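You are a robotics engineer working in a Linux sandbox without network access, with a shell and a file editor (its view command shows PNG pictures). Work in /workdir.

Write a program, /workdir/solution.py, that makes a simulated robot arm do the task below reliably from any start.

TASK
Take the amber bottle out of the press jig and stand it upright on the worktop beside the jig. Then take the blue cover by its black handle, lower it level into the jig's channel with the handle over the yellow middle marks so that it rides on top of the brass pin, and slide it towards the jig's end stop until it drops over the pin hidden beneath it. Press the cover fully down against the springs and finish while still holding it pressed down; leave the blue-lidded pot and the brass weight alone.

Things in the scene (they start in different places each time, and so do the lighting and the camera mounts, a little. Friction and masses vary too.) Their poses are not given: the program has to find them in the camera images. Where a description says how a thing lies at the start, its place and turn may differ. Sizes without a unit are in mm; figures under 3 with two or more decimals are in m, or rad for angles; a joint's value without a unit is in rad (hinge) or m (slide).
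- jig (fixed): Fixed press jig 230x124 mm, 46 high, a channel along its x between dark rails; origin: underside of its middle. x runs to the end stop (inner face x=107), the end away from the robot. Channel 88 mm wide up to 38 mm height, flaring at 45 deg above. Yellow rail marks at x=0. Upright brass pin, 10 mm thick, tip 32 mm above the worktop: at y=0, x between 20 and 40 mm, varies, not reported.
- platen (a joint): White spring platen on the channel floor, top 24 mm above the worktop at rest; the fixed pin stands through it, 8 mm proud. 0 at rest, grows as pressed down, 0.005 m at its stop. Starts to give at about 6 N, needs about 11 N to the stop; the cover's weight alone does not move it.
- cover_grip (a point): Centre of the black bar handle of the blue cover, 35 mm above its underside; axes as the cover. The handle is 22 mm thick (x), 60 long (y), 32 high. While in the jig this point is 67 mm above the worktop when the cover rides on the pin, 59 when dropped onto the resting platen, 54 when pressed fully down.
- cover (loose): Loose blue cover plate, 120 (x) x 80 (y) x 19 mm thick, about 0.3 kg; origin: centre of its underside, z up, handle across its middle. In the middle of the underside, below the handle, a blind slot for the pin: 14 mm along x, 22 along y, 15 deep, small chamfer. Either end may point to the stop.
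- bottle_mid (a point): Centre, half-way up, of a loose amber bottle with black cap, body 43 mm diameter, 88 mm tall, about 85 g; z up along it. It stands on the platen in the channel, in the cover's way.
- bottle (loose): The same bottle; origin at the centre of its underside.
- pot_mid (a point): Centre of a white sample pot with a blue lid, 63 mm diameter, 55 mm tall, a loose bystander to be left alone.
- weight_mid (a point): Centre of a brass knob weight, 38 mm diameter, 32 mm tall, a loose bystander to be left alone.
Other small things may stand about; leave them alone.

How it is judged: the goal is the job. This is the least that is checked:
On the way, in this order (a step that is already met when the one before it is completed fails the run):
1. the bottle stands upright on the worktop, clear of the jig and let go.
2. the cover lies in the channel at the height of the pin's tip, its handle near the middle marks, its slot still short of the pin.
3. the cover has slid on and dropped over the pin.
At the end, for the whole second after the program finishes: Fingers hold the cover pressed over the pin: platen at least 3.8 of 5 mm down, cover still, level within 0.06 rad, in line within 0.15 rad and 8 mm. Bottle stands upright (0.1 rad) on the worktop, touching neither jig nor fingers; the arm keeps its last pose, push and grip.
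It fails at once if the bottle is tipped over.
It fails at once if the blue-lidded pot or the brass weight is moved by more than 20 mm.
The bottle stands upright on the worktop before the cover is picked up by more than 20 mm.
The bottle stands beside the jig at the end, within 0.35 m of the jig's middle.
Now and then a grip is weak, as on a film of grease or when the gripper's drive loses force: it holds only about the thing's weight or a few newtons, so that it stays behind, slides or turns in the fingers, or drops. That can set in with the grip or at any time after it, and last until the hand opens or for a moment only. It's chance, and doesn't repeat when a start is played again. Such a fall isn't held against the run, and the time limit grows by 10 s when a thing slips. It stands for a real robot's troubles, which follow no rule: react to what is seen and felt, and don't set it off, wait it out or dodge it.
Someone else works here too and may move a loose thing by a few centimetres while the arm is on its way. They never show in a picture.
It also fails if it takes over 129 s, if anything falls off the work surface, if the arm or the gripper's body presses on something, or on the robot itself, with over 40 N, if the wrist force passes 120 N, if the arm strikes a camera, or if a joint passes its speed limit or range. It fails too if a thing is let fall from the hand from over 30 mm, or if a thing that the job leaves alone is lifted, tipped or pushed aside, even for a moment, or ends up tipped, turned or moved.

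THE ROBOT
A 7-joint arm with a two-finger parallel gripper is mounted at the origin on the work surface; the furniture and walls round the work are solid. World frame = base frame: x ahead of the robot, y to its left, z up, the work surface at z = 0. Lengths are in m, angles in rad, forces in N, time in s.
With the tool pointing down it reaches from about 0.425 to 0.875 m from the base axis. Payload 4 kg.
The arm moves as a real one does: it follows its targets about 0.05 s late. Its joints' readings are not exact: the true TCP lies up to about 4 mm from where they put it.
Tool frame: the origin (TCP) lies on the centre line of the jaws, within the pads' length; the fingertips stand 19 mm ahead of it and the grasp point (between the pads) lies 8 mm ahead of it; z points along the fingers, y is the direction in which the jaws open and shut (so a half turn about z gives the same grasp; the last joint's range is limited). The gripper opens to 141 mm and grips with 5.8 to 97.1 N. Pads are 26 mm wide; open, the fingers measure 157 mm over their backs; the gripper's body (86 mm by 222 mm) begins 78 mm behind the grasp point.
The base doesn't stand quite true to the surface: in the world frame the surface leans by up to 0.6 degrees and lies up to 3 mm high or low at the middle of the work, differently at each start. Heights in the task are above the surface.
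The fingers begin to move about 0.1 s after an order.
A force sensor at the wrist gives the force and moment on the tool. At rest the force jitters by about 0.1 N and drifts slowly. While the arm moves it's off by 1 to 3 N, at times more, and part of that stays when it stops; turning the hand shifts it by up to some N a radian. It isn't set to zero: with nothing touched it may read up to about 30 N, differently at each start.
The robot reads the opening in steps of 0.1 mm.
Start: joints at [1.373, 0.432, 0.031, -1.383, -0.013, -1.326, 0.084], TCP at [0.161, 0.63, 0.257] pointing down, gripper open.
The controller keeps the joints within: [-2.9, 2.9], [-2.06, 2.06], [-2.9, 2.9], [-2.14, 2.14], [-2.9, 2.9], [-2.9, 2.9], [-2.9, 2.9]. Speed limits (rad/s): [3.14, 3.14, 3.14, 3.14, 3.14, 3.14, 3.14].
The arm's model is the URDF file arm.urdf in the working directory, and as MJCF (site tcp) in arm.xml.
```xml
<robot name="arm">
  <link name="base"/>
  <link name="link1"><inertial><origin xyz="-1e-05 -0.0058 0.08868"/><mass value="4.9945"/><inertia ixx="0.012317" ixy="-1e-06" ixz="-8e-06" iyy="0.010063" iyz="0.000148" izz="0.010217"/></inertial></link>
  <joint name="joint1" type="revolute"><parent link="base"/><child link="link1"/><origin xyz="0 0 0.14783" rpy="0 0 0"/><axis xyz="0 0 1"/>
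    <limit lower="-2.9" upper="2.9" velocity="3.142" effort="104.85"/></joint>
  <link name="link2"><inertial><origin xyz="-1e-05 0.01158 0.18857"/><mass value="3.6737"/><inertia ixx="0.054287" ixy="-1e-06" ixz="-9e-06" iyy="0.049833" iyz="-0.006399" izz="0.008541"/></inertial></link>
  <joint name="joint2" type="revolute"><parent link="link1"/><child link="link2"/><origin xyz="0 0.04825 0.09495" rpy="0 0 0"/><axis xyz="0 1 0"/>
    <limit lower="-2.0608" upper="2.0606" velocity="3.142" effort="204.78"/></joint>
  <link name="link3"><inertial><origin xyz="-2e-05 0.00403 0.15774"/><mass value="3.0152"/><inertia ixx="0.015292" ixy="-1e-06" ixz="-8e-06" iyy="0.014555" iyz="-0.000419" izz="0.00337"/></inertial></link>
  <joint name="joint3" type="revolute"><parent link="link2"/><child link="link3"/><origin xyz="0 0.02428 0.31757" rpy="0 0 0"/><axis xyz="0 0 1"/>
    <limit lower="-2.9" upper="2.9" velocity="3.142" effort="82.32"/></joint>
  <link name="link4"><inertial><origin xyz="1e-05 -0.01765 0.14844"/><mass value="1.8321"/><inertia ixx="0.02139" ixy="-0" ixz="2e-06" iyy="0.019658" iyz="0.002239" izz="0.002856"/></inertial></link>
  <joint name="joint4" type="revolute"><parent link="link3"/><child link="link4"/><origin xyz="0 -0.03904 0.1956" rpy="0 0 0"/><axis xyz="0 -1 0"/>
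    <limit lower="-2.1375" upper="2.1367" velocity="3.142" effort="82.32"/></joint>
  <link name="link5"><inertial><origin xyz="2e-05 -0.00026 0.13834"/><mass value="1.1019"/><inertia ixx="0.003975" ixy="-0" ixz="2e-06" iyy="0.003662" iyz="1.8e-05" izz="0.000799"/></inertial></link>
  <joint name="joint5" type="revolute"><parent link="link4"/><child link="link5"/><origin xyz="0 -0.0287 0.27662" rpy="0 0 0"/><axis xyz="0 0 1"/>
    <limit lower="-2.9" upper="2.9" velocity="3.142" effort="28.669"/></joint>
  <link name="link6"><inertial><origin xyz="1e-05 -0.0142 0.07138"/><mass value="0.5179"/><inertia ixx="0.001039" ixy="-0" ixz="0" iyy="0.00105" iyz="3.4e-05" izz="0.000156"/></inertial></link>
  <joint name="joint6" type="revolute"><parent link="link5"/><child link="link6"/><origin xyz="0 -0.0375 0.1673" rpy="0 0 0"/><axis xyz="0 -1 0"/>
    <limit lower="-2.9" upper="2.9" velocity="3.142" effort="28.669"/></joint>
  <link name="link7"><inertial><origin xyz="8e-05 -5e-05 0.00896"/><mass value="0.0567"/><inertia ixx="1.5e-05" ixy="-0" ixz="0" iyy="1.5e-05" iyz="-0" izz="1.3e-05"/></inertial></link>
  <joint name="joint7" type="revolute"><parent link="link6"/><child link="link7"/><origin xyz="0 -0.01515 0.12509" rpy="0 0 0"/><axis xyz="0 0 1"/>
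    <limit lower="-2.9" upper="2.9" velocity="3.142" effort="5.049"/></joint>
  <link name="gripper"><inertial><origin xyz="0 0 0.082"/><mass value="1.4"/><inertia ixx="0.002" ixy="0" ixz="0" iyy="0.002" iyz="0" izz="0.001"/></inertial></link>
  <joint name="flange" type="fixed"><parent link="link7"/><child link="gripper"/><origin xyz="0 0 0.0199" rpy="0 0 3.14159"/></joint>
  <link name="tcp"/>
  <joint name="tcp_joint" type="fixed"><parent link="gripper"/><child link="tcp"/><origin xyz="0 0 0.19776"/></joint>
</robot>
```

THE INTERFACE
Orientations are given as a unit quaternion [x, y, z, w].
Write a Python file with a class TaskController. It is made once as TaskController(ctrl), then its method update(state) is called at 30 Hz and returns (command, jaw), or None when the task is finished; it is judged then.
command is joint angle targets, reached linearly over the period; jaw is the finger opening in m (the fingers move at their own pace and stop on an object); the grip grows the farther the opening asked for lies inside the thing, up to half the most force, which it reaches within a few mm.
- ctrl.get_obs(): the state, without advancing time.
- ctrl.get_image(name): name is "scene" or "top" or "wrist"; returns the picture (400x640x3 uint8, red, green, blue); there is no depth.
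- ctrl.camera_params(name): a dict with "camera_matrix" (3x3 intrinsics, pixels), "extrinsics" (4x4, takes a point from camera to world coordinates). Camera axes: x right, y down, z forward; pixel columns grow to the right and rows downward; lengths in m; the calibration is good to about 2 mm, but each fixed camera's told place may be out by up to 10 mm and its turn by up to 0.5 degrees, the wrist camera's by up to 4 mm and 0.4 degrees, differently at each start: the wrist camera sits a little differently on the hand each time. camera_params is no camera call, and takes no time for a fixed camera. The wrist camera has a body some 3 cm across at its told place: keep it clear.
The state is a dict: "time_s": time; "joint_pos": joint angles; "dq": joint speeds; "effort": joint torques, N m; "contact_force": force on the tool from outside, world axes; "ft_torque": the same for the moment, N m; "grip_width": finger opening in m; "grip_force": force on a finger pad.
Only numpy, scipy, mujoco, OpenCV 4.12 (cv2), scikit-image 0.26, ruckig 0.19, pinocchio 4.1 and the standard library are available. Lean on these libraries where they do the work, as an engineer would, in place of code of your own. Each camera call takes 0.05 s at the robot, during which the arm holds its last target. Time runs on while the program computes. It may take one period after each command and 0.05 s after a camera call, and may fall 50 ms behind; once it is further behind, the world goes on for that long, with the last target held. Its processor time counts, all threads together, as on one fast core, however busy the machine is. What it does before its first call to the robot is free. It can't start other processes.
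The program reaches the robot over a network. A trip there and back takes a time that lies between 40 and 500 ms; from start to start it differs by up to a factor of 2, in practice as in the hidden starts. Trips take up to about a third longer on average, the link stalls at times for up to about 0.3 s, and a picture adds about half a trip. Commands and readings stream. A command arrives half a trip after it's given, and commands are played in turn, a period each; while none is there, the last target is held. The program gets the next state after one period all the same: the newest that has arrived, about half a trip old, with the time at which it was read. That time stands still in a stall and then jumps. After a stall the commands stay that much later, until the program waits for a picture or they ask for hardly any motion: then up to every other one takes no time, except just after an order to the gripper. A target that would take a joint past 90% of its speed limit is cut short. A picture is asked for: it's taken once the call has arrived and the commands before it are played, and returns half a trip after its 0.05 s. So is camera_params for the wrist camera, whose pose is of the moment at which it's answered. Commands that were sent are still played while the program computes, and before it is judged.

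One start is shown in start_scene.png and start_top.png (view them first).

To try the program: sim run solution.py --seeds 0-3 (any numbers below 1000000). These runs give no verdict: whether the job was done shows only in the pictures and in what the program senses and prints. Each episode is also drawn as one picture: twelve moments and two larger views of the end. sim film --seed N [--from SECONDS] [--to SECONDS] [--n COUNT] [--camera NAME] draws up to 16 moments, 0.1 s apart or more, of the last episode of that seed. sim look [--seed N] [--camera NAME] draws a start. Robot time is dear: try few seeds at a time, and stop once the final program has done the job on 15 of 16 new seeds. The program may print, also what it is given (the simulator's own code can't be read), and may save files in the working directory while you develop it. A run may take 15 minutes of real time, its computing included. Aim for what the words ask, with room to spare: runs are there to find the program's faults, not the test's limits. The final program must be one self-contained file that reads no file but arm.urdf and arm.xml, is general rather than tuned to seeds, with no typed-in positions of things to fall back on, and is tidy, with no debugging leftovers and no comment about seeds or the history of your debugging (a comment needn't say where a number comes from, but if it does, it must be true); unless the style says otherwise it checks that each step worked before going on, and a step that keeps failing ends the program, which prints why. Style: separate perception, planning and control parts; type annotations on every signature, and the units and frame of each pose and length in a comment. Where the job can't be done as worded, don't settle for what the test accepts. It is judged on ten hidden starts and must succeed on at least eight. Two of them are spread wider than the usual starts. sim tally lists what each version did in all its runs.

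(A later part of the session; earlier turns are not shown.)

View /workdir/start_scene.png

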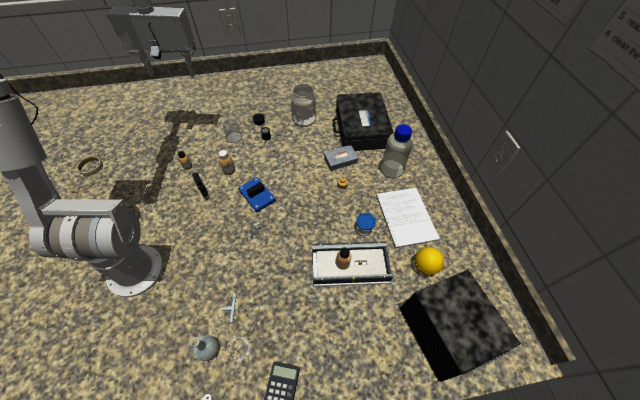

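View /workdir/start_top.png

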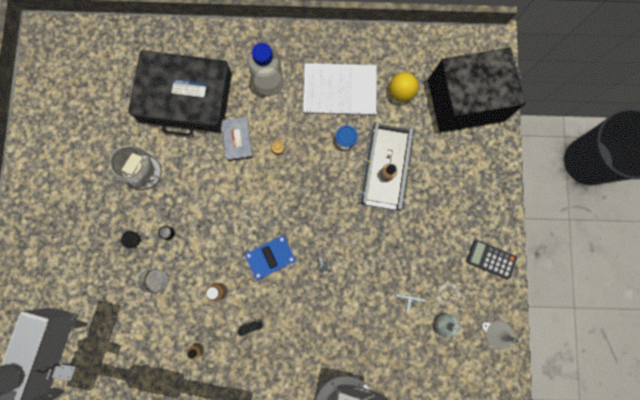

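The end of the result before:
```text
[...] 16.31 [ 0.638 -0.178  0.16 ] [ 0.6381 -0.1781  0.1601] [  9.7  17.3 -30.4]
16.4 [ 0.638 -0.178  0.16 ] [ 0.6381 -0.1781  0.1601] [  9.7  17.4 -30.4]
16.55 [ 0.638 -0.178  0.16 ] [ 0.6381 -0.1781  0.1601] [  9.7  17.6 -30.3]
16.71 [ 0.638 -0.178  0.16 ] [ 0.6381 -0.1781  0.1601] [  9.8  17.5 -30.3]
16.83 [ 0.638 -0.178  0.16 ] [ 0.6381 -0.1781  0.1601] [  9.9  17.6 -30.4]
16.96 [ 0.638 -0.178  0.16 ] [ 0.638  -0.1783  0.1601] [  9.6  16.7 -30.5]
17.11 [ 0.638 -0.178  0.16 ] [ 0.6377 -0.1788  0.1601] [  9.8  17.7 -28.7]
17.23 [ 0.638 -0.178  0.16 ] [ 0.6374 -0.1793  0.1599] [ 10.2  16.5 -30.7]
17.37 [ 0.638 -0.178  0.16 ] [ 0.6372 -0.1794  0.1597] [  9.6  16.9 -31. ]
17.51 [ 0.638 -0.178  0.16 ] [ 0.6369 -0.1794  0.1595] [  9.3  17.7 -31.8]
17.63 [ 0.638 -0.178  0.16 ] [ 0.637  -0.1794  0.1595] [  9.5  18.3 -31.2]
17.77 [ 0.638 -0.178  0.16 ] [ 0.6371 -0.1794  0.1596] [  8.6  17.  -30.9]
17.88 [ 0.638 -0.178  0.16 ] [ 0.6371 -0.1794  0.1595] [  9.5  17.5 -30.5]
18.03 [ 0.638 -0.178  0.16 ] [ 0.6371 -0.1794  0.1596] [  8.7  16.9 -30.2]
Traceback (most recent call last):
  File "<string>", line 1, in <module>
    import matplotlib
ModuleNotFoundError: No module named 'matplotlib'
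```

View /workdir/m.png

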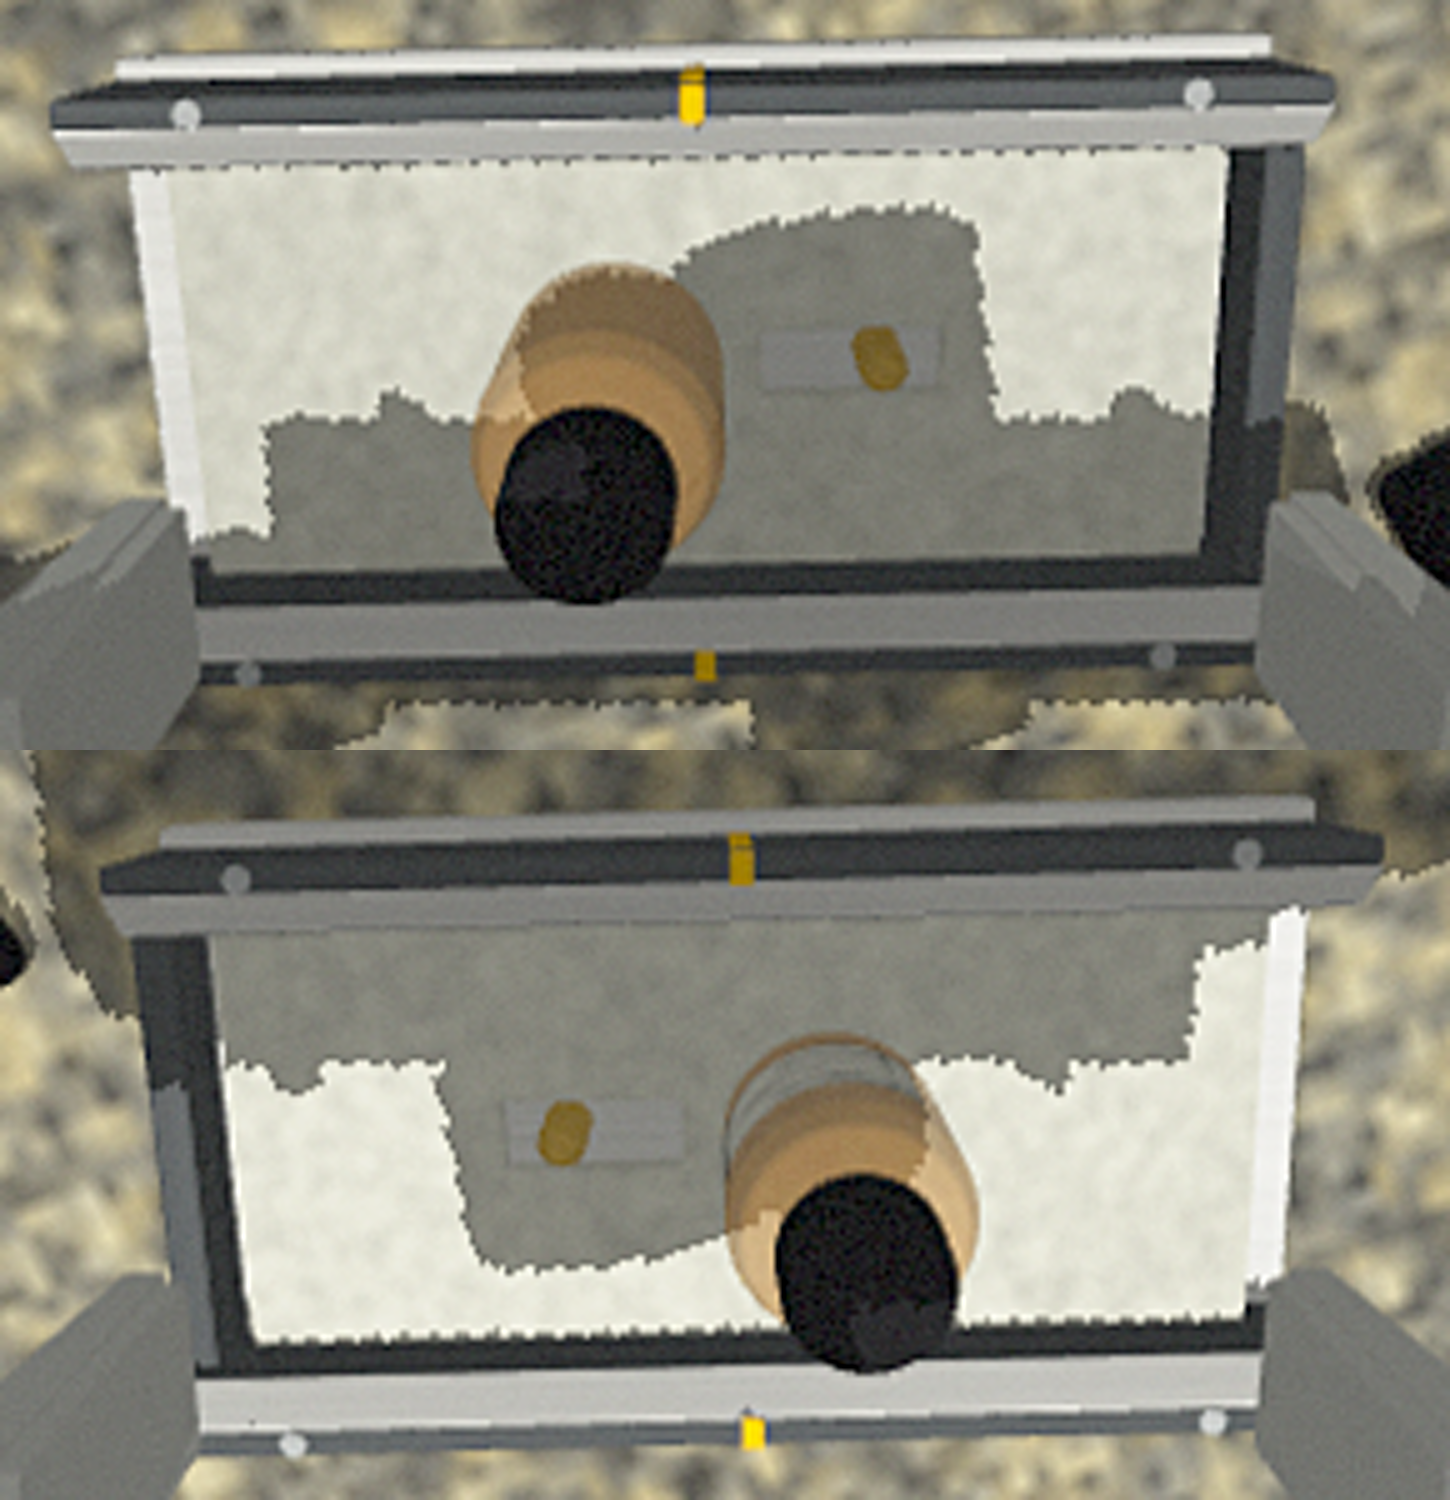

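```bash
cd /workdir; cat > dev/a.py <<'E'
import sys;sys.path.insert(0,'dev')
from core import *
import cv2
l,p=pickle.load(open('data/p1.pkl','rb'))
def bp(i,u,v,z):
    K,E=p[i][1]['camera_matrix'],p[i][1]['extrinsics'];d=E[:3,:3]@np.linalg.solve(K,[u,v,1]);P=E[:3,3]+d*(z-E[2,3])/d[2]
    a=-.34;return np.array([[np.cos(a),np.sin(a)],[-np.sin(a),np.cos(a)]])@(P[:2]-[.638,-.178])*1000
A=lambda x,y,z:bp(3,x/5+174.6,y/5+134.6,z);B=lambda x,y,z:bp(5,x/5+174.6,(y-750)/5+129.6,z)
for n,a,b,z in [('s1',(186,114),(1213,1421),.046),('s2',(1199,93),(293,1444),.046),('s3',(247,673),(1248,854),.046),('s4',(1162,656),(236,880),.046),('m1',(692,104),(753,1433),.046),('m2',(705,666),(742,866),.046),('pin',(882,366),(563,1141),.032),('e1',(692,122),(753,1418),.046),('e2',(705,651),(742,884),.046),('cap',(585,517),(868,1284),.112),('capw',(495,517),(959,1284),.112),('stop',(1215,350),(231,1140),.024)]:
    print(n,A(*a,z).round(1),B(*b,z).round(1))
I=[x[0][...,::-1] for x in p]
g=lambda a:(255*(a/255.)**.7).astype('u1')
z=lambda a:cv2.resize(g(a),None,fx=5,fy=5,interpolation=cv2.INTER_CUBIC)
cv2.imwrite('m.png',np.vstack([z(I[2][170:320,175:465]),z(I[7][210:330,175:465])]))
for i,x,y in [(2,270,230),(2,265,268),(2,319,250),(3,292,238),(3,312,215),(3,280,212),(3,300,195),(3,351,206),(3,313,155),(3,316,268),(3,360,230),(3,390,190)]:print(p[i][0][y-1:y+2,x-1:x+2].mean((0,1)))
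E
python3 dev/a.py
```

View /workdir/m.png

```text
s1 [-94.9  52.9] [-98.2  59.3]
s2 [88.1 53.9] [85.  60.9]
s3 [-94.3 -58.5] [-97.3 -52.4]
s4 [ 88.1 -57.5] [ 85.2 -51.2]
m1 [-3.3 53.3] [-6.8 60.2]
m2 [ -2.9 -58.3] [ -6.2 -52. ]
pin [33.  -0.7] [29.8  3.1]
e1 [-3.4 50. ] [-6.8 57. ]
e2 [ -2.9 -55. ] [ -6.2 -48.8]
cap [-19.4  -0.1] [-23.3   3. ]
capw [-32.9   0.1] [-37.    3.3]
stop [101.3  -0.6] [98.1  3.9]
[12.3333 33.8889 65.5556]
[ 30.7778  79.6667 152.2222]
[10.     10.3333  8.7778]
[ 9.7778 10.8889 10.6667]
[116.      84.1111  46.7778]
[134.2222  95.      49.7778]
[86.3333 67.3333 41.1111]
[86.1111 65.6667 20.8889]
[246.     197.7778   0.    ]
[114.6667  82.3333   1.4444]
[89.2222 88.8889 79.1111]
[204.6667 204.8889 185.7778]
```

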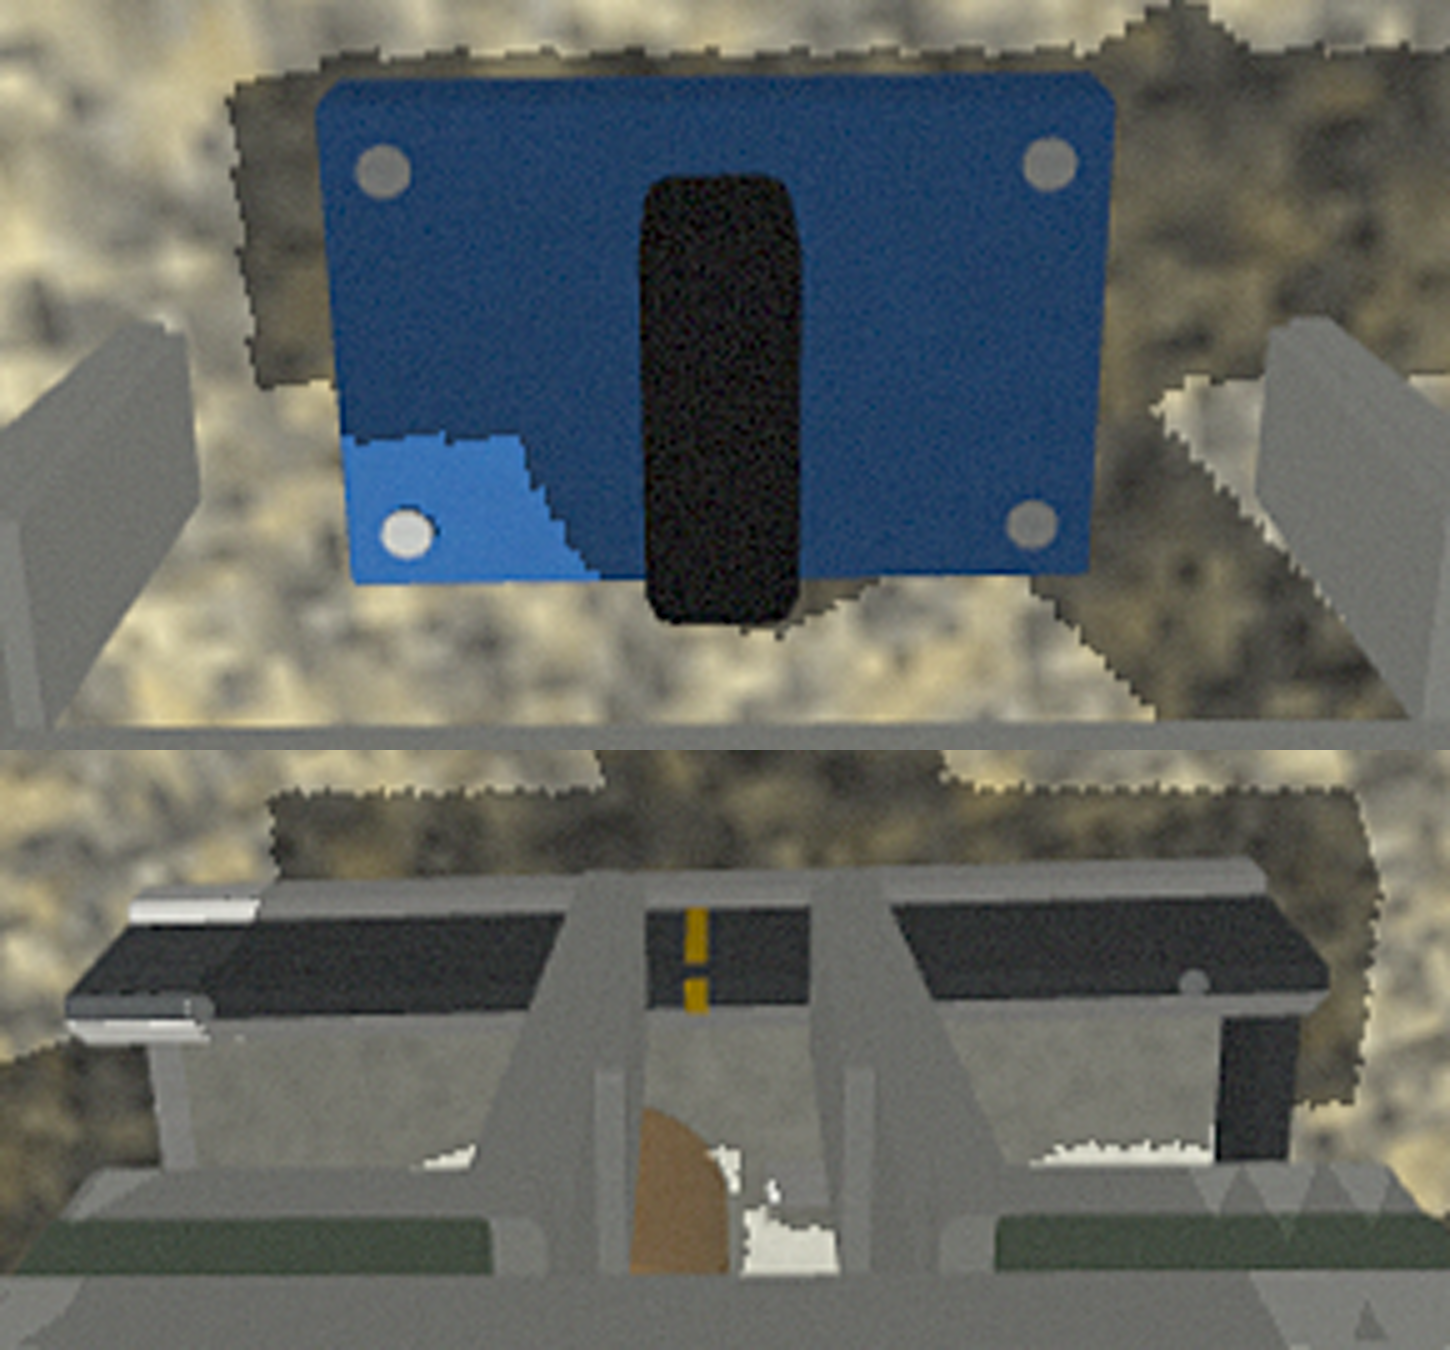

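```bash
cd /workdir; cat > dev/s1_perception.py <<'E'
"""Clear the bottle out of the press jig, seat the cover over the pin and press it down.

Lengths are in m, angles in rad, forces in N and times in s unless a comment says px.
"World" is the robot's base frame. A Frame is a 4x4 transform from a thing's own frame
to the world. A Hand is [x, y, z, yaw]: the TCP in the world with the fingers pointing
down, yaw being the heading of the tool's x axis (the side that carries the camera).
"""
from __future__ import annotations

import itertools
from collections import deque
from typing import Any, Callable, Generator, NamedTuple, Optional, Sequence

import cv2
import mujoco
import numpy as np
from scipy import ndimage
from scipy.optimize import least_squares
from scipy.spatial.transform import Rotation
from skimage.feature import peak_local_max

Array = np.ndarray
Frame = np.ndarray
Hand = np.ndarray
Steps = Generator[None, None, Any]  # yields once per control period

# Jig, m, jig frame.
JIG_HALF = np.array([0.115, 0.062])
RAIL_TOP = 0.046
RAIL_EDGE_Y = 0.052  # where the light flare meets the dark top of a rail
MARK_Y = 0.055
PLATEN_TOP = 0.024
PLATEN_TRAVEL = 0.005
PIN_TOP = 0.032
PIN_RADIUS = 0.005
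PIN_X_RANGE = (0.020, 0.040)

# Cover, m, cover frame.
COVER_HALF = np.array([0.060, 0.040])
COVER_THICKNESS = 0.019
HANDLE_WIDTH = 0.022

# Bottle, m, bottle frame.
BOTTLE_RADIUS = 0.0215
BOTTLE_HEIGHT = 0.088
SHOULDER_HEIGHT = 0.055
CAP_RADIUS = 0.0135
CAP_BOTTOM = 0.074

WRIST_CLEAR_ROWS = 305  # px; below this row the wrist camera sees only the gripper


class StepFailed(Exception):
    """A step did not work; the message says why."""


# ======================================================================================
# Geometry
# ======================================================================================

def frame(x: float, y: float, z: float, yaw: float = 0.0) -> Frame:
    """Upright frame at (x, y, z) in the world, m, turned by yaw, rad."""
    c, s = np.cos(yaw), np.sin(yaw)
    return np.array([[c, -s, 0, x], [s, c, 0, y], [0, 0, 1, z], [0, 0, 0, 1.0]])


def tool_frame(hand: Hand) -> Frame:
    """Tool frame in the world for a Hand."""
    return frame(*hand) @ np.diag([1.0, -1.0, -1.0, 1.0])


def heading(pose: Frame) -> float:
    """Direction of a frame's x axis in the world, rad."""
    return float(np.arctan2(pose[1, 0], pose[0, 0]))


def wrap(angle: float, period: float = 2 * np.pi) -> float:
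    """The angle, rad, brought within half a period of zero."""
    return (angle + period / 2) % period - period / 2


def transform(pose: Frame, points: Array | Sequence[float]) -> Array:
    """Points (..., 3), m, from a frame to its parent."""
    return np.asarray(points) @ pose[:3, :3].T + pose[:3, 3]


def local(pose: Frame, points: Array) -> Array:
    """Points (..., 3), m, from the parent into a frame."""
    return (points - pose[:3, 3]) @ pose[:3, :3]


def grid(xs: Array | Sequence[float], ys: Array | Sequence[float], z: float) -> Array:
    """Level grid of points (len(ys), len(xs), 3), m."""
    x, y = np.meshgrid(xs, ys)
    return np.stack([x, y, np.full_like(x, z)], axis=-1)


def cylinder(radius: float, bottom: float, top: float) -> Array:
    """Points on both rims of a cylinder about the z axis, m."""
    turn = np.linspace(0, 2 * np.pi, 32, endpoint=False)
    return np.array([[radius * np.cos(a), radius * np.sin(a), z]
                     for z in (bottom, top) for a in turn])


# ======================================================================================
# Perception
# ======================================================================================

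class View:
    """A picture with its intrinsics (px) and its camera's frame in the world."""

    def __init__(self, image: Array, intrinsics: Array, pose: Frame) -> None:
        self.intrinsics = intrinsics
        self.pose = pose
        self.red, self.green, self.blue = cv2.split(image.astype(np.float32))
        self.grey = (self.red + self.green + self.blue) / 3
        # Colour shares, which hardly change in shadow.
        total = 3 * self.grey + 20
        self.blueness = (self.blue - self.red) / total
        self.amberness = (self.red - self.green) / total
        self.yellowness = (np.minimum(self.red, self.green) - self.blue) / total

    def project(self, points: Array) -> Array:
        """World points (..., 3), m, to (column, row), px."""
        rays = local(self.pose, points) @ self.intrinsics.T
        return rays[..., :2] / rays[..., 2:]

    def locate(self, pixels: Array, z: float) -> Array:
        """World points, m, at which pixels (n, 2) meet the level plane of height z."""
        rays = np.c_[pixels, np.ones(len(pixels))] @ np.linalg.inv(self.intrinsics).T
        rays = rays @ self.pose[:3, :3].T
        return self.pose[:3, 3] + rays * (z - self.pose[2, 3]) / rays[:, 2:]

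    def sample(self, channel: Array, points: Array) -> Array:
        """A channel's values at world points (..., 3), m; NaN outside the picture."""
        return read_pixels(channel, self.project(points))


class Jig(NamedTuple):
    pose: Frame  # jig frame in the world
    pin_x: float  # m, jig frame


def read_pixels(channel: Array, pixels: Array) -> Array:
    """Interpolated values at pixels (..., 2); NaN outside the picture."""
    return ndimage.map_coordinates(channel, [pixels[..., 1], pixels[..., 0]], order=1,
                                   cval=np.nan)


def outline(view: View, pose: Frame, corners: Array) -> tuple[Array, Array]:
    """Silhouette of a convex body: points (m, body frame) and outward image normals."""
    pixels = view.project(transform(pose, corners))
    hull = cv2.convexHull(pixels.astype(np.float32), returnPoints=False).ravel()
    points, normals = [], []
    for a, b in zip(hull, np.roll(hull, -1)):
        side = pixels[b] - pixels[a]
        length = np.linalg.norm(side)
        count = max(1, int(length / 3))
        for share in (np.arange(count) + 0.5) / count:
            points.append(corners[a] + share * (corners[b] - corners[a]))
            normals.append([side[1] / length, -side[0] / length])
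    return np.array(points), np.array(normals)


def trace_edges(channel: Array, pixels: Array, normals: Array, reach: float,
                contrast: float) -> tuple[Array, Array]:
    """Steepest fall of a channel within reach (px) along each normal, and which are real."""
    step = 0.25  # px
    offsets = np.arange(-reach - 1, reach + 1 + step, step)
    profiles = read_pixels(channel, pixels[:, None] + offsets[:, None] * normals[:, None])
    fall = np.nan_to_num(-ndimage.gaussian_filter1d(profiles, 3, order=1, mode="nearest"))
    edges = pixels + offsets[fall.argmax(axis=1), None] * normals
    return edges, fall.max(axis=1) / step > contrast


def nudged(pose: Frame, change: Array) -> Frame:
    """A frame moved by [x, y, z] (m) and turned by [rx, ry, rz] (rad) in its own axes."""
    step = np.eye(4)
    step[:3, :3] = cv2.Rodrigues(change[3:])[0]
    step[:3, 3] = change[:3]
    return pose @ step


def fit_edges(view: View, channel: Array, model: Callable[[Frame], tuple[Array, Array]],
              guess: Frame, spread: Sequence[float], reaches: Sequence[float],
              contrast: float) -> tuple[Frame, float]:
    """Refine a body's frame so that its model edges lie on the picture's edges.

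    spread is how far each of the six freedoms may plausibly be off (m, rad; 0 locks it).
    Returns the frame and the share of the model's points that found their edge.
    """
    scale = np.array(spread)
    change = np.zeros(6)
    support = 0.0
    for reach in reaches:
        pose = nudged(guess, change * scale)
        points, normals = model(pose)
        edges, real = trace_edges(channel, view.project(transform(pose, points)), normals,
                                  reach, contrast)

        def misfit(trial: Array) -> Array:
            pixels = view.project(transform(nudged(guess, trial * scale), points))
            return np.r_[((pixels - edges) * normals).sum(axis=1)[real], trial]

        result = least_squares(misfit, change, loss="cauchy", f_scale=reach / 4, max_nfev=15)
        change = result.x
        support = float(np.sum(np.abs(result.fun[:-6]) < 1.2) / len(points))
    return nudged(guess, change * scale), support


# The part of the worktop that the fixed cameras search, m, world.
MAP_CELL = 0.003
MAP_X = np.arange(0.20, 1.00, MAP_CELL)
MAP_Y = np.arange(-0.55, 0.60, MAP_CELL)


def plan_view(view: View, channel: Array, z: float) -> Array:
    """A channel resampled on the worktop map at world height z, m."""
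    return np.nan_to_num(view.sample(channel, grid(MAP_X, MAP_Y, z)), nan=np.median(channel))


def spot_jig(view: View) -> Frame:
    """Rough jig frame from a fixed camera: a white strip between two dark rails."""
    picture = plan_view(view, view.blue, PIN_TOP)
    span = np.arange(-48, 49) * MAP_CELL
    best, pose = 0.0, np.eye(4)
    for yaw in np.radians(np.arange(-90, 90, 4)):
        x, y, _ = np.abs(local(frame(0, 0, 0, yaw), grid(span, span, 0.0))).transpose(2, 0, 1)
        platen = (x < 0.105) & (y < 0.042)
        border = (x < 0.130) & (y < 0.075) & ((x > JIG_HALF[0]) | (y > RAIL_EDGE_Y))
        template = (platen / platen.sum() - border / border.sum()).astype(np.float32)
        match = cv2.matchTemplate(picture, template, cv2.TM_CCOEFF_NORMED)
        _, score, _, (column, row) = cv2.minMaxLoc(match)
        if score > best:
            best, pose = score, frame(MAP_X[column] - span[0], MAP_Y[row] - span[0], 0, yaw)
    if best < 0.3:
        raise StepFailed("the jig is not to be seen")
    points_away = pose[:2, 0] @ pose[:2, 3] > 0
    return pose if points_away else pose @ frame(0, 0, 0, np.pi)


def find_marks(view: View, rough: Frame) -> Array:
    """Pixels of the yellow marks on the jig's right and left rail."""
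    blobs = (cv2.GaussianBlur(view.yellowness, (0, 0), 1.5)
             - cv2.GaussianBlur(view.yellowness, (0, 0), 4.0))
    peaks = peak_local_max(blobs, min_distance=4, threshold_abs=0.04, num_peaks=60,
                           exclude_border=6)
    places = local(rough, view.locate(peaks[:, ::-1], rough[2, 3] + RAIL_TOP))[:, :2]
    pairs = [(a, b) for a, b in itertools.permutations(range(len(peaks)), 2)
             if abs(places[b, 1] - places[a, 1] - 2 * MARK_Y) < 0.008
             and abs(places[b, 0] - places[a, 0]) < 0.015
             and np.linalg.norm(places[a] + places[b]) / 2 < 0.04]
    if not pairs:
        raise StepFailed("the jig's yellow marks are not to be seen")
    centres = []
    for row, column in peaks[list(min(pairs, key=max))]:  # peaks come strongest first
        patch = blobs[row - 4:row + 5, column - 4:column + 5]
        down, right = ndimage.center_of_mass(np.maximum(patch - patch.max() / 2, 0))
        centres.append([column - 4 + right, row - 4 + down])
    return np.array(centres)


def measure_jig(view: View, rough: Frame) -> Frame:
    """Jig frame from a wrist picture: x from the marks, the rest from the rails' edges."""
    marks = find_marks(view, rough)
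    right, left = view.locate(marks, rough[2, 3] + RAIL_TOP)
    across = left - right
    guess = frame(*(left + right)[:2] / 2, rough[2, 3], np.arctan2(-across[0], across[1]))
    points = grid(np.linspace(-0.1, 0.1, 60), [-RAIL_EDGE_Y, RAIL_EDGE_Y], RAIL_TOP)
    points = points.reshape(-1, 3)

    def rails(pose: Frame) -> tuple[Array, Array]:
        outward = (view.project(transform(pose, points * [1, 1.02, 1]))
                   - view.project(transform(pose, points)))
        return points, outward / np.linalg.norm(outward, axis=1, keepdims=True)

    pose, support = fit_edges(view, view.grey, rails, guess, (0, 0.01, 0.01, 0, 0, 0.1),
                              (4, 2), 3.0)
    if support < 0.5:
        raise StepFailed("the jig's rails are not where its marks put them")
    along = local(pose, view.locate(marks, pose[2, 3] + RAIL_TOP))[:, 0].mean()
    return pose @ frame(along, 0, 0)


def measure_pin(view: View, jig: Frame) -> Optional[float]:
    """The pin's x, m, jig frame, from a wrist picture; None if it is hidden."""
    xs = np.arange(PIN_X_RANGE[0] - 0.003, PIN_X_RANGE[1] + 0.003, 0.0005)
    line = transform(jig, grid(xs, [0.0], (PIN_TOP + PLATEN_TOP) / 2)[0])
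    brass = view.sample(cv2.GaussianBlur(view.yellowness, (0, 0), 3), line)
    pin = cylinder(PIN_RADIUS, PLATEN_TOP, PIN_TOP)
    pose, support = fit_edges(view, view.yellowness, lambda at: outline(view, at, pin),
                              jig @ frame(xs[brass.argmax()], 0, 0),
                              (0.005, 0.005, 0, 0, 0, 0), (3, 2), 0.015)
    return float(local(jig, pose[:3, 3])[0]) if support > 0.5 else None


def find_bottle(view: View, places: Array) -> Optional[Frame]:
    """Frame of the bottle if it stands upright at one of the places (n, 3), m, world."""
    to_camera = (view.pose[:3, 3] - places) * [1, 1, 0]
    to_camera /= np.linalg.norm(to_camera, axis=1, keepdims=True)
    shoulders = places + 0.8 * BOTTLE_RADIUS * to_camera + [0, 0, SHOULDER_HEIGHT]
    caps = places + [0, 0, (CAP_BOTTOM + BOTTLE_HEIGHT) / 2]
    amber = view.sample(cv2.GaussianBlur(view.amberness, (0, 0), 3), shoulders)
    light = view.sample(cv2.GaussianBlur(view.grey, (0, 0), 9), caps)
    likely = (amber > np.median(view.amberness) + 0.03) & np.isfinite(light)
    if not likely.any():
        return None
    cap = cylinder(CAP_RADIUS, CAP_BOTTOM, BOTTLE_HEIGHT)
    pose, support = fit_edges(view, -np.log(view.grey + 10), lambda at: outline(view, at, cap),
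                              frame(*places[likely][light[likely].argmin()]),
                              (0.02, 0.02, 0, 0, 0, 0), (10, 5, 3), 0.06)
    return pose if support > 0.4 else None


COVER_CORNERS = np.array([[x * COVER_HALF[0], y * COVER_HALF[1], z]  # m, cover frame
                          for x in (-1, 1) for y in (-1, 1) for z in (0, COVER_THICKNESS)])


def spot_cover(view: View, z: float) -> Optional[Frame]:
    """Rough frame of the cover lying at world height z, m: a blue patch of its size."""
    blue = cv2.GaussianBlur(view.blueness, (0, 0), 1) > 0.13
    patches = cv2.morphologyEx(blue.astype(np.uint8), cv2.MORPH_CLOSE, np.ones((5, 5)))
    best, pose = 0.035, None  # m, largest error in size
    for contour in cv2.findContours(patches, cv2.RETR_EXTERNAL, cv2.CHAIN_APPROX_SIMPLE)[0]:
        points = view.locate(contour[:, 0], z + COVER_THICKNESS)[:, :2]
        centre, size, degrees = cv2.minAreaRect(points.astype(np.float32))
        error = np.linalg.norm(np.sort(size)[::-1] - 2 * COVER_HALF)
        if error < best:
            best, pose = error, frame(*centre, z, np.radians(degrees + 90 * (size[0] < size[1])))
    return pose


def measure_cover(view: View, guess: Frame, spread: Sequence[float]) -> Optional[Frame]:
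    """Frame of the cover near a guess, from its outline; spread as in fit_edges."""
    pose, support = fit_edges(view, view.blue - view.red,
                              lambda at: outline(view, at, COVER_CORNERS), guess, spread,
                              (14, 7, 3, 2), 6.0)
    return pose if support > 0.4 else None


def map_clutter(top: View, side: View) -> Array:
    """Which cells of the worktop map are taken.

    Bare worktop shows the same grain to both fixed cameras once their pictures are laid
    on its plane; whatever stands on it, glass included, does not.
    """
    def grain(view: View) -> Array:
        flat = np.log(plan_view(view, view.grey, 0.0) + 10)
        return cv2.GaussianBlur(flat, (0, 0), 1.0) - cv2.GaussianBlur(flat, (0, 0), 3.0)

    def nearby(values: Array) -> Array:
        return cv2.GaussianBlur(values, (0, 0), 3.5)

    first, second = grain(top), grain(side)
    size, reach = 24, 14  # cells: patches are matched to take out the cameras' pose errors
    here, there = [], []
    for row, column in itertools.product(range(reach, len(MAP_Y) - size - reach, size // 2),
                                         range(reach, len(MAP_X) - size - reach, size // 2)):
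        patch = first[row:row + size, column:column + size]
        area = second[row - reach:row + size + reach, column - reach:column + size + reach]
        _, score, _, at = cv2.minMaxLoc(cv2.matchTemplate(area, patch, cv2.TM_CCOEFF_NORMED))
        if score > 0.6 and patch.std() > 0.01:
            here.append([column + size / 2, row + size / 2])
            there.append(np.add(here[-1], at) - reach)
    if len(here) < 20:
        raise StepFailed("the fixed cameras do not agree on the worktop")
    warp, _ = cv2.findHomography(np.array(there), np.array(here), cv2.RANSAC, 1.5)
    second = cv2.warpPerspective(second, warp, second.shape[::-1])
    likeness = nearby(first * second) / np.sqrt(nearby(first ** 2) * nearby(second ** 2) + 1e-8)
    tint = cv2.GaussianBlur(plan_view(top, top.blueness, 0.0), (0, 0), 2.5)
    off_colour = np.abs(tint - np.median(tint))
    return (likeness < 0.5) | (off_colour > 5 * np.median(off_colour))
E
cat > dev/a.py <<'E'
import sys,time;sys.path.insert(0,'dev')
from s1_perception import *
import pickle
np.set_printoptions(precision=4,suppress=True)
d=pickle.load(open('data/p0_56663.pkl','rb'))
V=lambda x,n=400:View(x[0][:n],x[1]['camera_matrix'],x[1]['extrinsics'])
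S=lambda T:None if T is None else (T[:3,3],round(heading(T),4))
top,sc=V(d['top']),V(d['scene'])
t=time.process_time();J=spot_jig(top);print(S(J),S(spot_cover(top,0)),time.process_time()-t)
t=time.process_time();m=map_clutter(top,sc);print(time.process_time()-t)
im=np.dstack([plan_view(top,c,0) for c in (top.blue,top.green,top.red)]);i2=im.copy();i2[m,2]=255
cv2.imwrite('m.png',cv2.resize(np.hstack([im,i2])[::-1],None,fx=2.5,fy=2.5))
for i in range(1,7):
    v=View(cv2.imread(f'pics/look_{i}.png')[...,::-1],top.intrinsics,top.pose);print(i,S(spot_jig(v)),S(spot_cover(v,0)))
l,p=pickle.load(open('data/p1.pkl','rb'))
for i in (3,4,5):
    t=time.process_time();v=V(p[i],305);j=measure_jig(v,J);b=find_bottle(v,transform(j,grid(np.arange(-.1,.1,.002),np.arange(-.024,.025,.002),.024)).reshape(-1,3))
    print(S(j),measure_pin(v,j),local(j,b[:3,3]),time.process_time()-t)
for i in (1,2):
    v=V(p[i],305);c=spot_cover(v,0);print(S(c),S(measure_cover(v,c,(.02,.02,.01,0,0,.2))))
E
python3 dev/a.py
```

View /workdir/m.png

```text
(array([ 0.623, -0.175,  0.   ]), -0.384) (array([0.4492, 0.153 , 0.    ]), 1.4273) 0.1212000660000001
0.07627686700000003
1 (array([ 0.53 , -0.037,  0.   ]), 0.3142) (array([0.4491, 0.2548, 0.    ]), 1.7342)
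2 (array([ 0.62 , -0.217,  0.   ]), -0.2443) (array([0.5222, 0.305 , 0.    ]), 2.8371)
3 (array([ 0.461, -0.16 ,  0.   ]), 0.0349) (array([0.4345, 0.2516, 0.    ]), 3.0715)
4 (array([ 0.563, -0.241,  0.   ]), -0.2443) (array([0.5274, 0.3374, 0.    ]), 1.0581)
5 (array([ 0.488, -0.16 ,  0.   ]), -0.1047) (array([0.4296, 0.1798, 0.    ]), 2.2344)
6 (array([ 0.506, -0.199,  0.   ]), -0.1047) (array([0.5224, 0.1809, 0.    ]), 2.6543)
(array([ 0.6349, -0.1773,  0.0055]), -0.334) 0.03552510078214003 [-0.016   0.0017  0.024 ] 0.07029015800000016
(array([ 0.6312, -0.1782,  0.0056]), -0.3361) 0.037421915394327404 [-0.0149  0.0005  0.024 ] 0.06258393399999962
(array([ 0.6327, -0.1742,  0.0069]), -0.3333) 0.035391052741559674 [-0.0166 -0.0004  0.024 ] 0.06624986800000032
(array([0.4414, 0.1527, 0.    ]), 1.4407) (array([0.4408, 0.1527, 0.0032]), 1.4413)
(array([0.4415, 0.1527, 0.    ]), 1.4443) (array([0.441 , 0.1526, 0.0036]), 1.442)
[ WARN:0@0.872] global loadsave.cpp:1063 imwrite_ Unsupported depth image for selected encoder is fallbacked to CV_8U.
```

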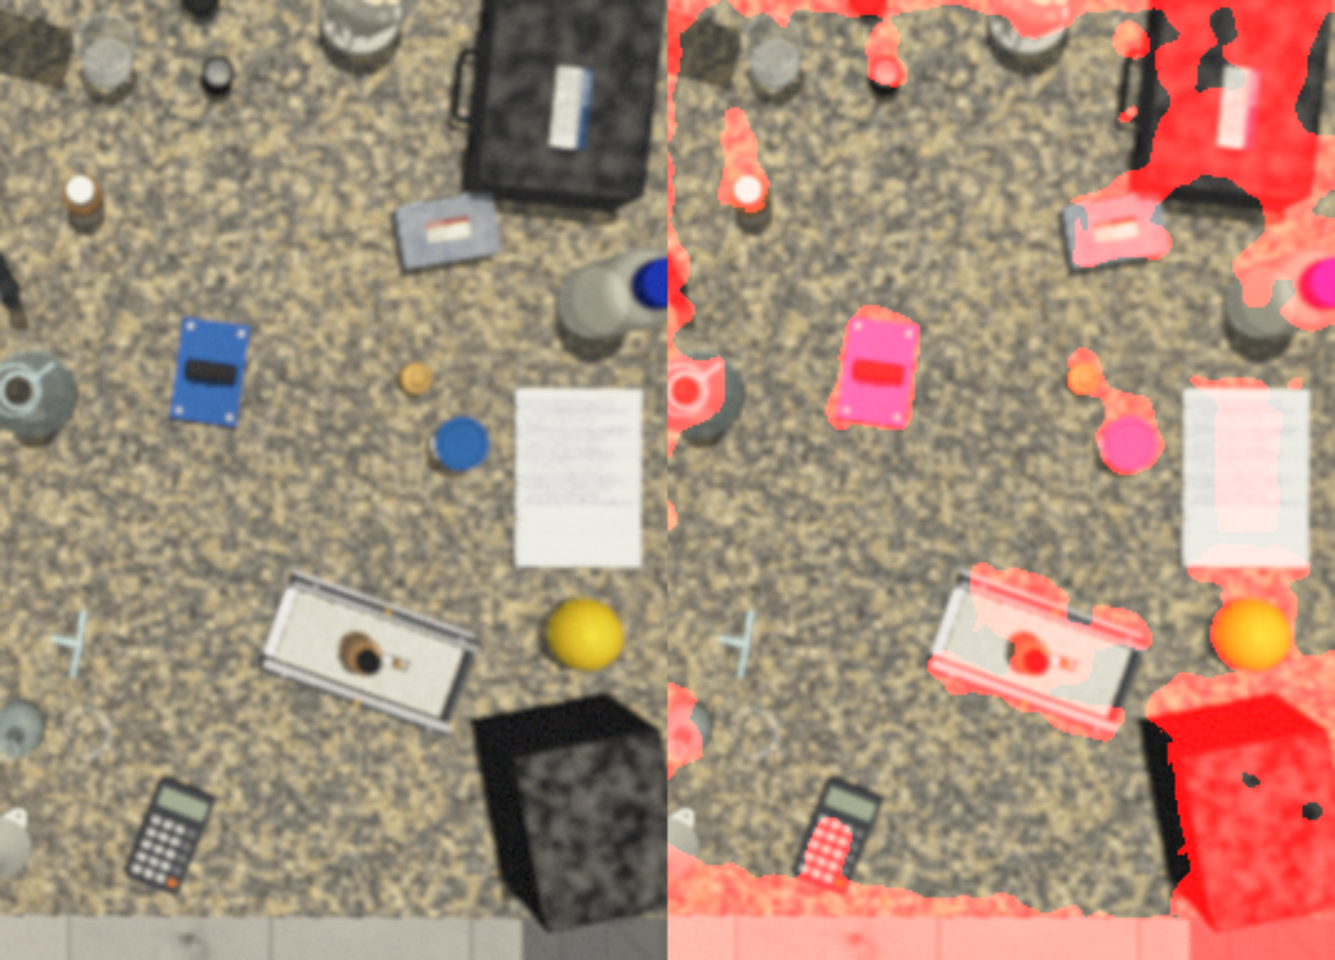

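```bash
cd /workdir; python3 - <<'E'
s=open('dev/s1_perception.py').read()
i=s.index("    tint = cv2.GaussianBlur(plan_view(top")
s=s[:i]+'''    return (likeness < 0.5) | map_odd_colours(top)


def map_odd_colours(view: View) -> Array:
    """Which cells of the worktop map have a colour that the worktop's grain does not."""
    colours = np.dstack([plan_view(view, c, 0.0) for c in (view.red, view.green, view.blue)])
    colours = cv2.GaussianBlur(colours, (0, 0), 1.5)
    usual = np.ones(colours.shape[:2], bool)
    for _ in range(6):
        offset = colours - colours[usual].mean(axis=0)
        distance = np.sqrt((offset @ np.linalg.inv(np.cov(colours[usual].T)) * offset).sum(axis=2))
        usual = distance < 2.8
    return cv2.morphologyEx((distance > 5.5).astype(np.uint8), cv2.MORPH_OPEN, np.ones((2, 2))) > 0
'''
open('dev/s1_perception.py','w').write(s)
E
cat > dev/b.py <<'E'
import sys,time;sys.path.insert(0,'dev')
from s1_perception import *
import pickle
d=pickle.load(open('data/p0_56663.pkl','rb'))['top'][1];o=[]
for i in range(1,7):
    top=View(cv2.imread(f'pics/look_{i}.png')[...,::-1],d['camera_matrix'],d['extrinsics']);m=map_odd_colours(top)
    im=np.dstack([plan_view(top,c,0) for c in (top.blue,top.green,top.red)]).astype('u1');im[m,2]=255;im[m,1]//=2;o.append(im[::-1])
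cv2.imwrite('m.png',cv2.resize(np.vstack([np.hstack(o[:3]),np.hstack(o[3:])]),None,fx=1.8,fy=1.8))
E
python3 dev/b.py
```

View /workdir/m.png

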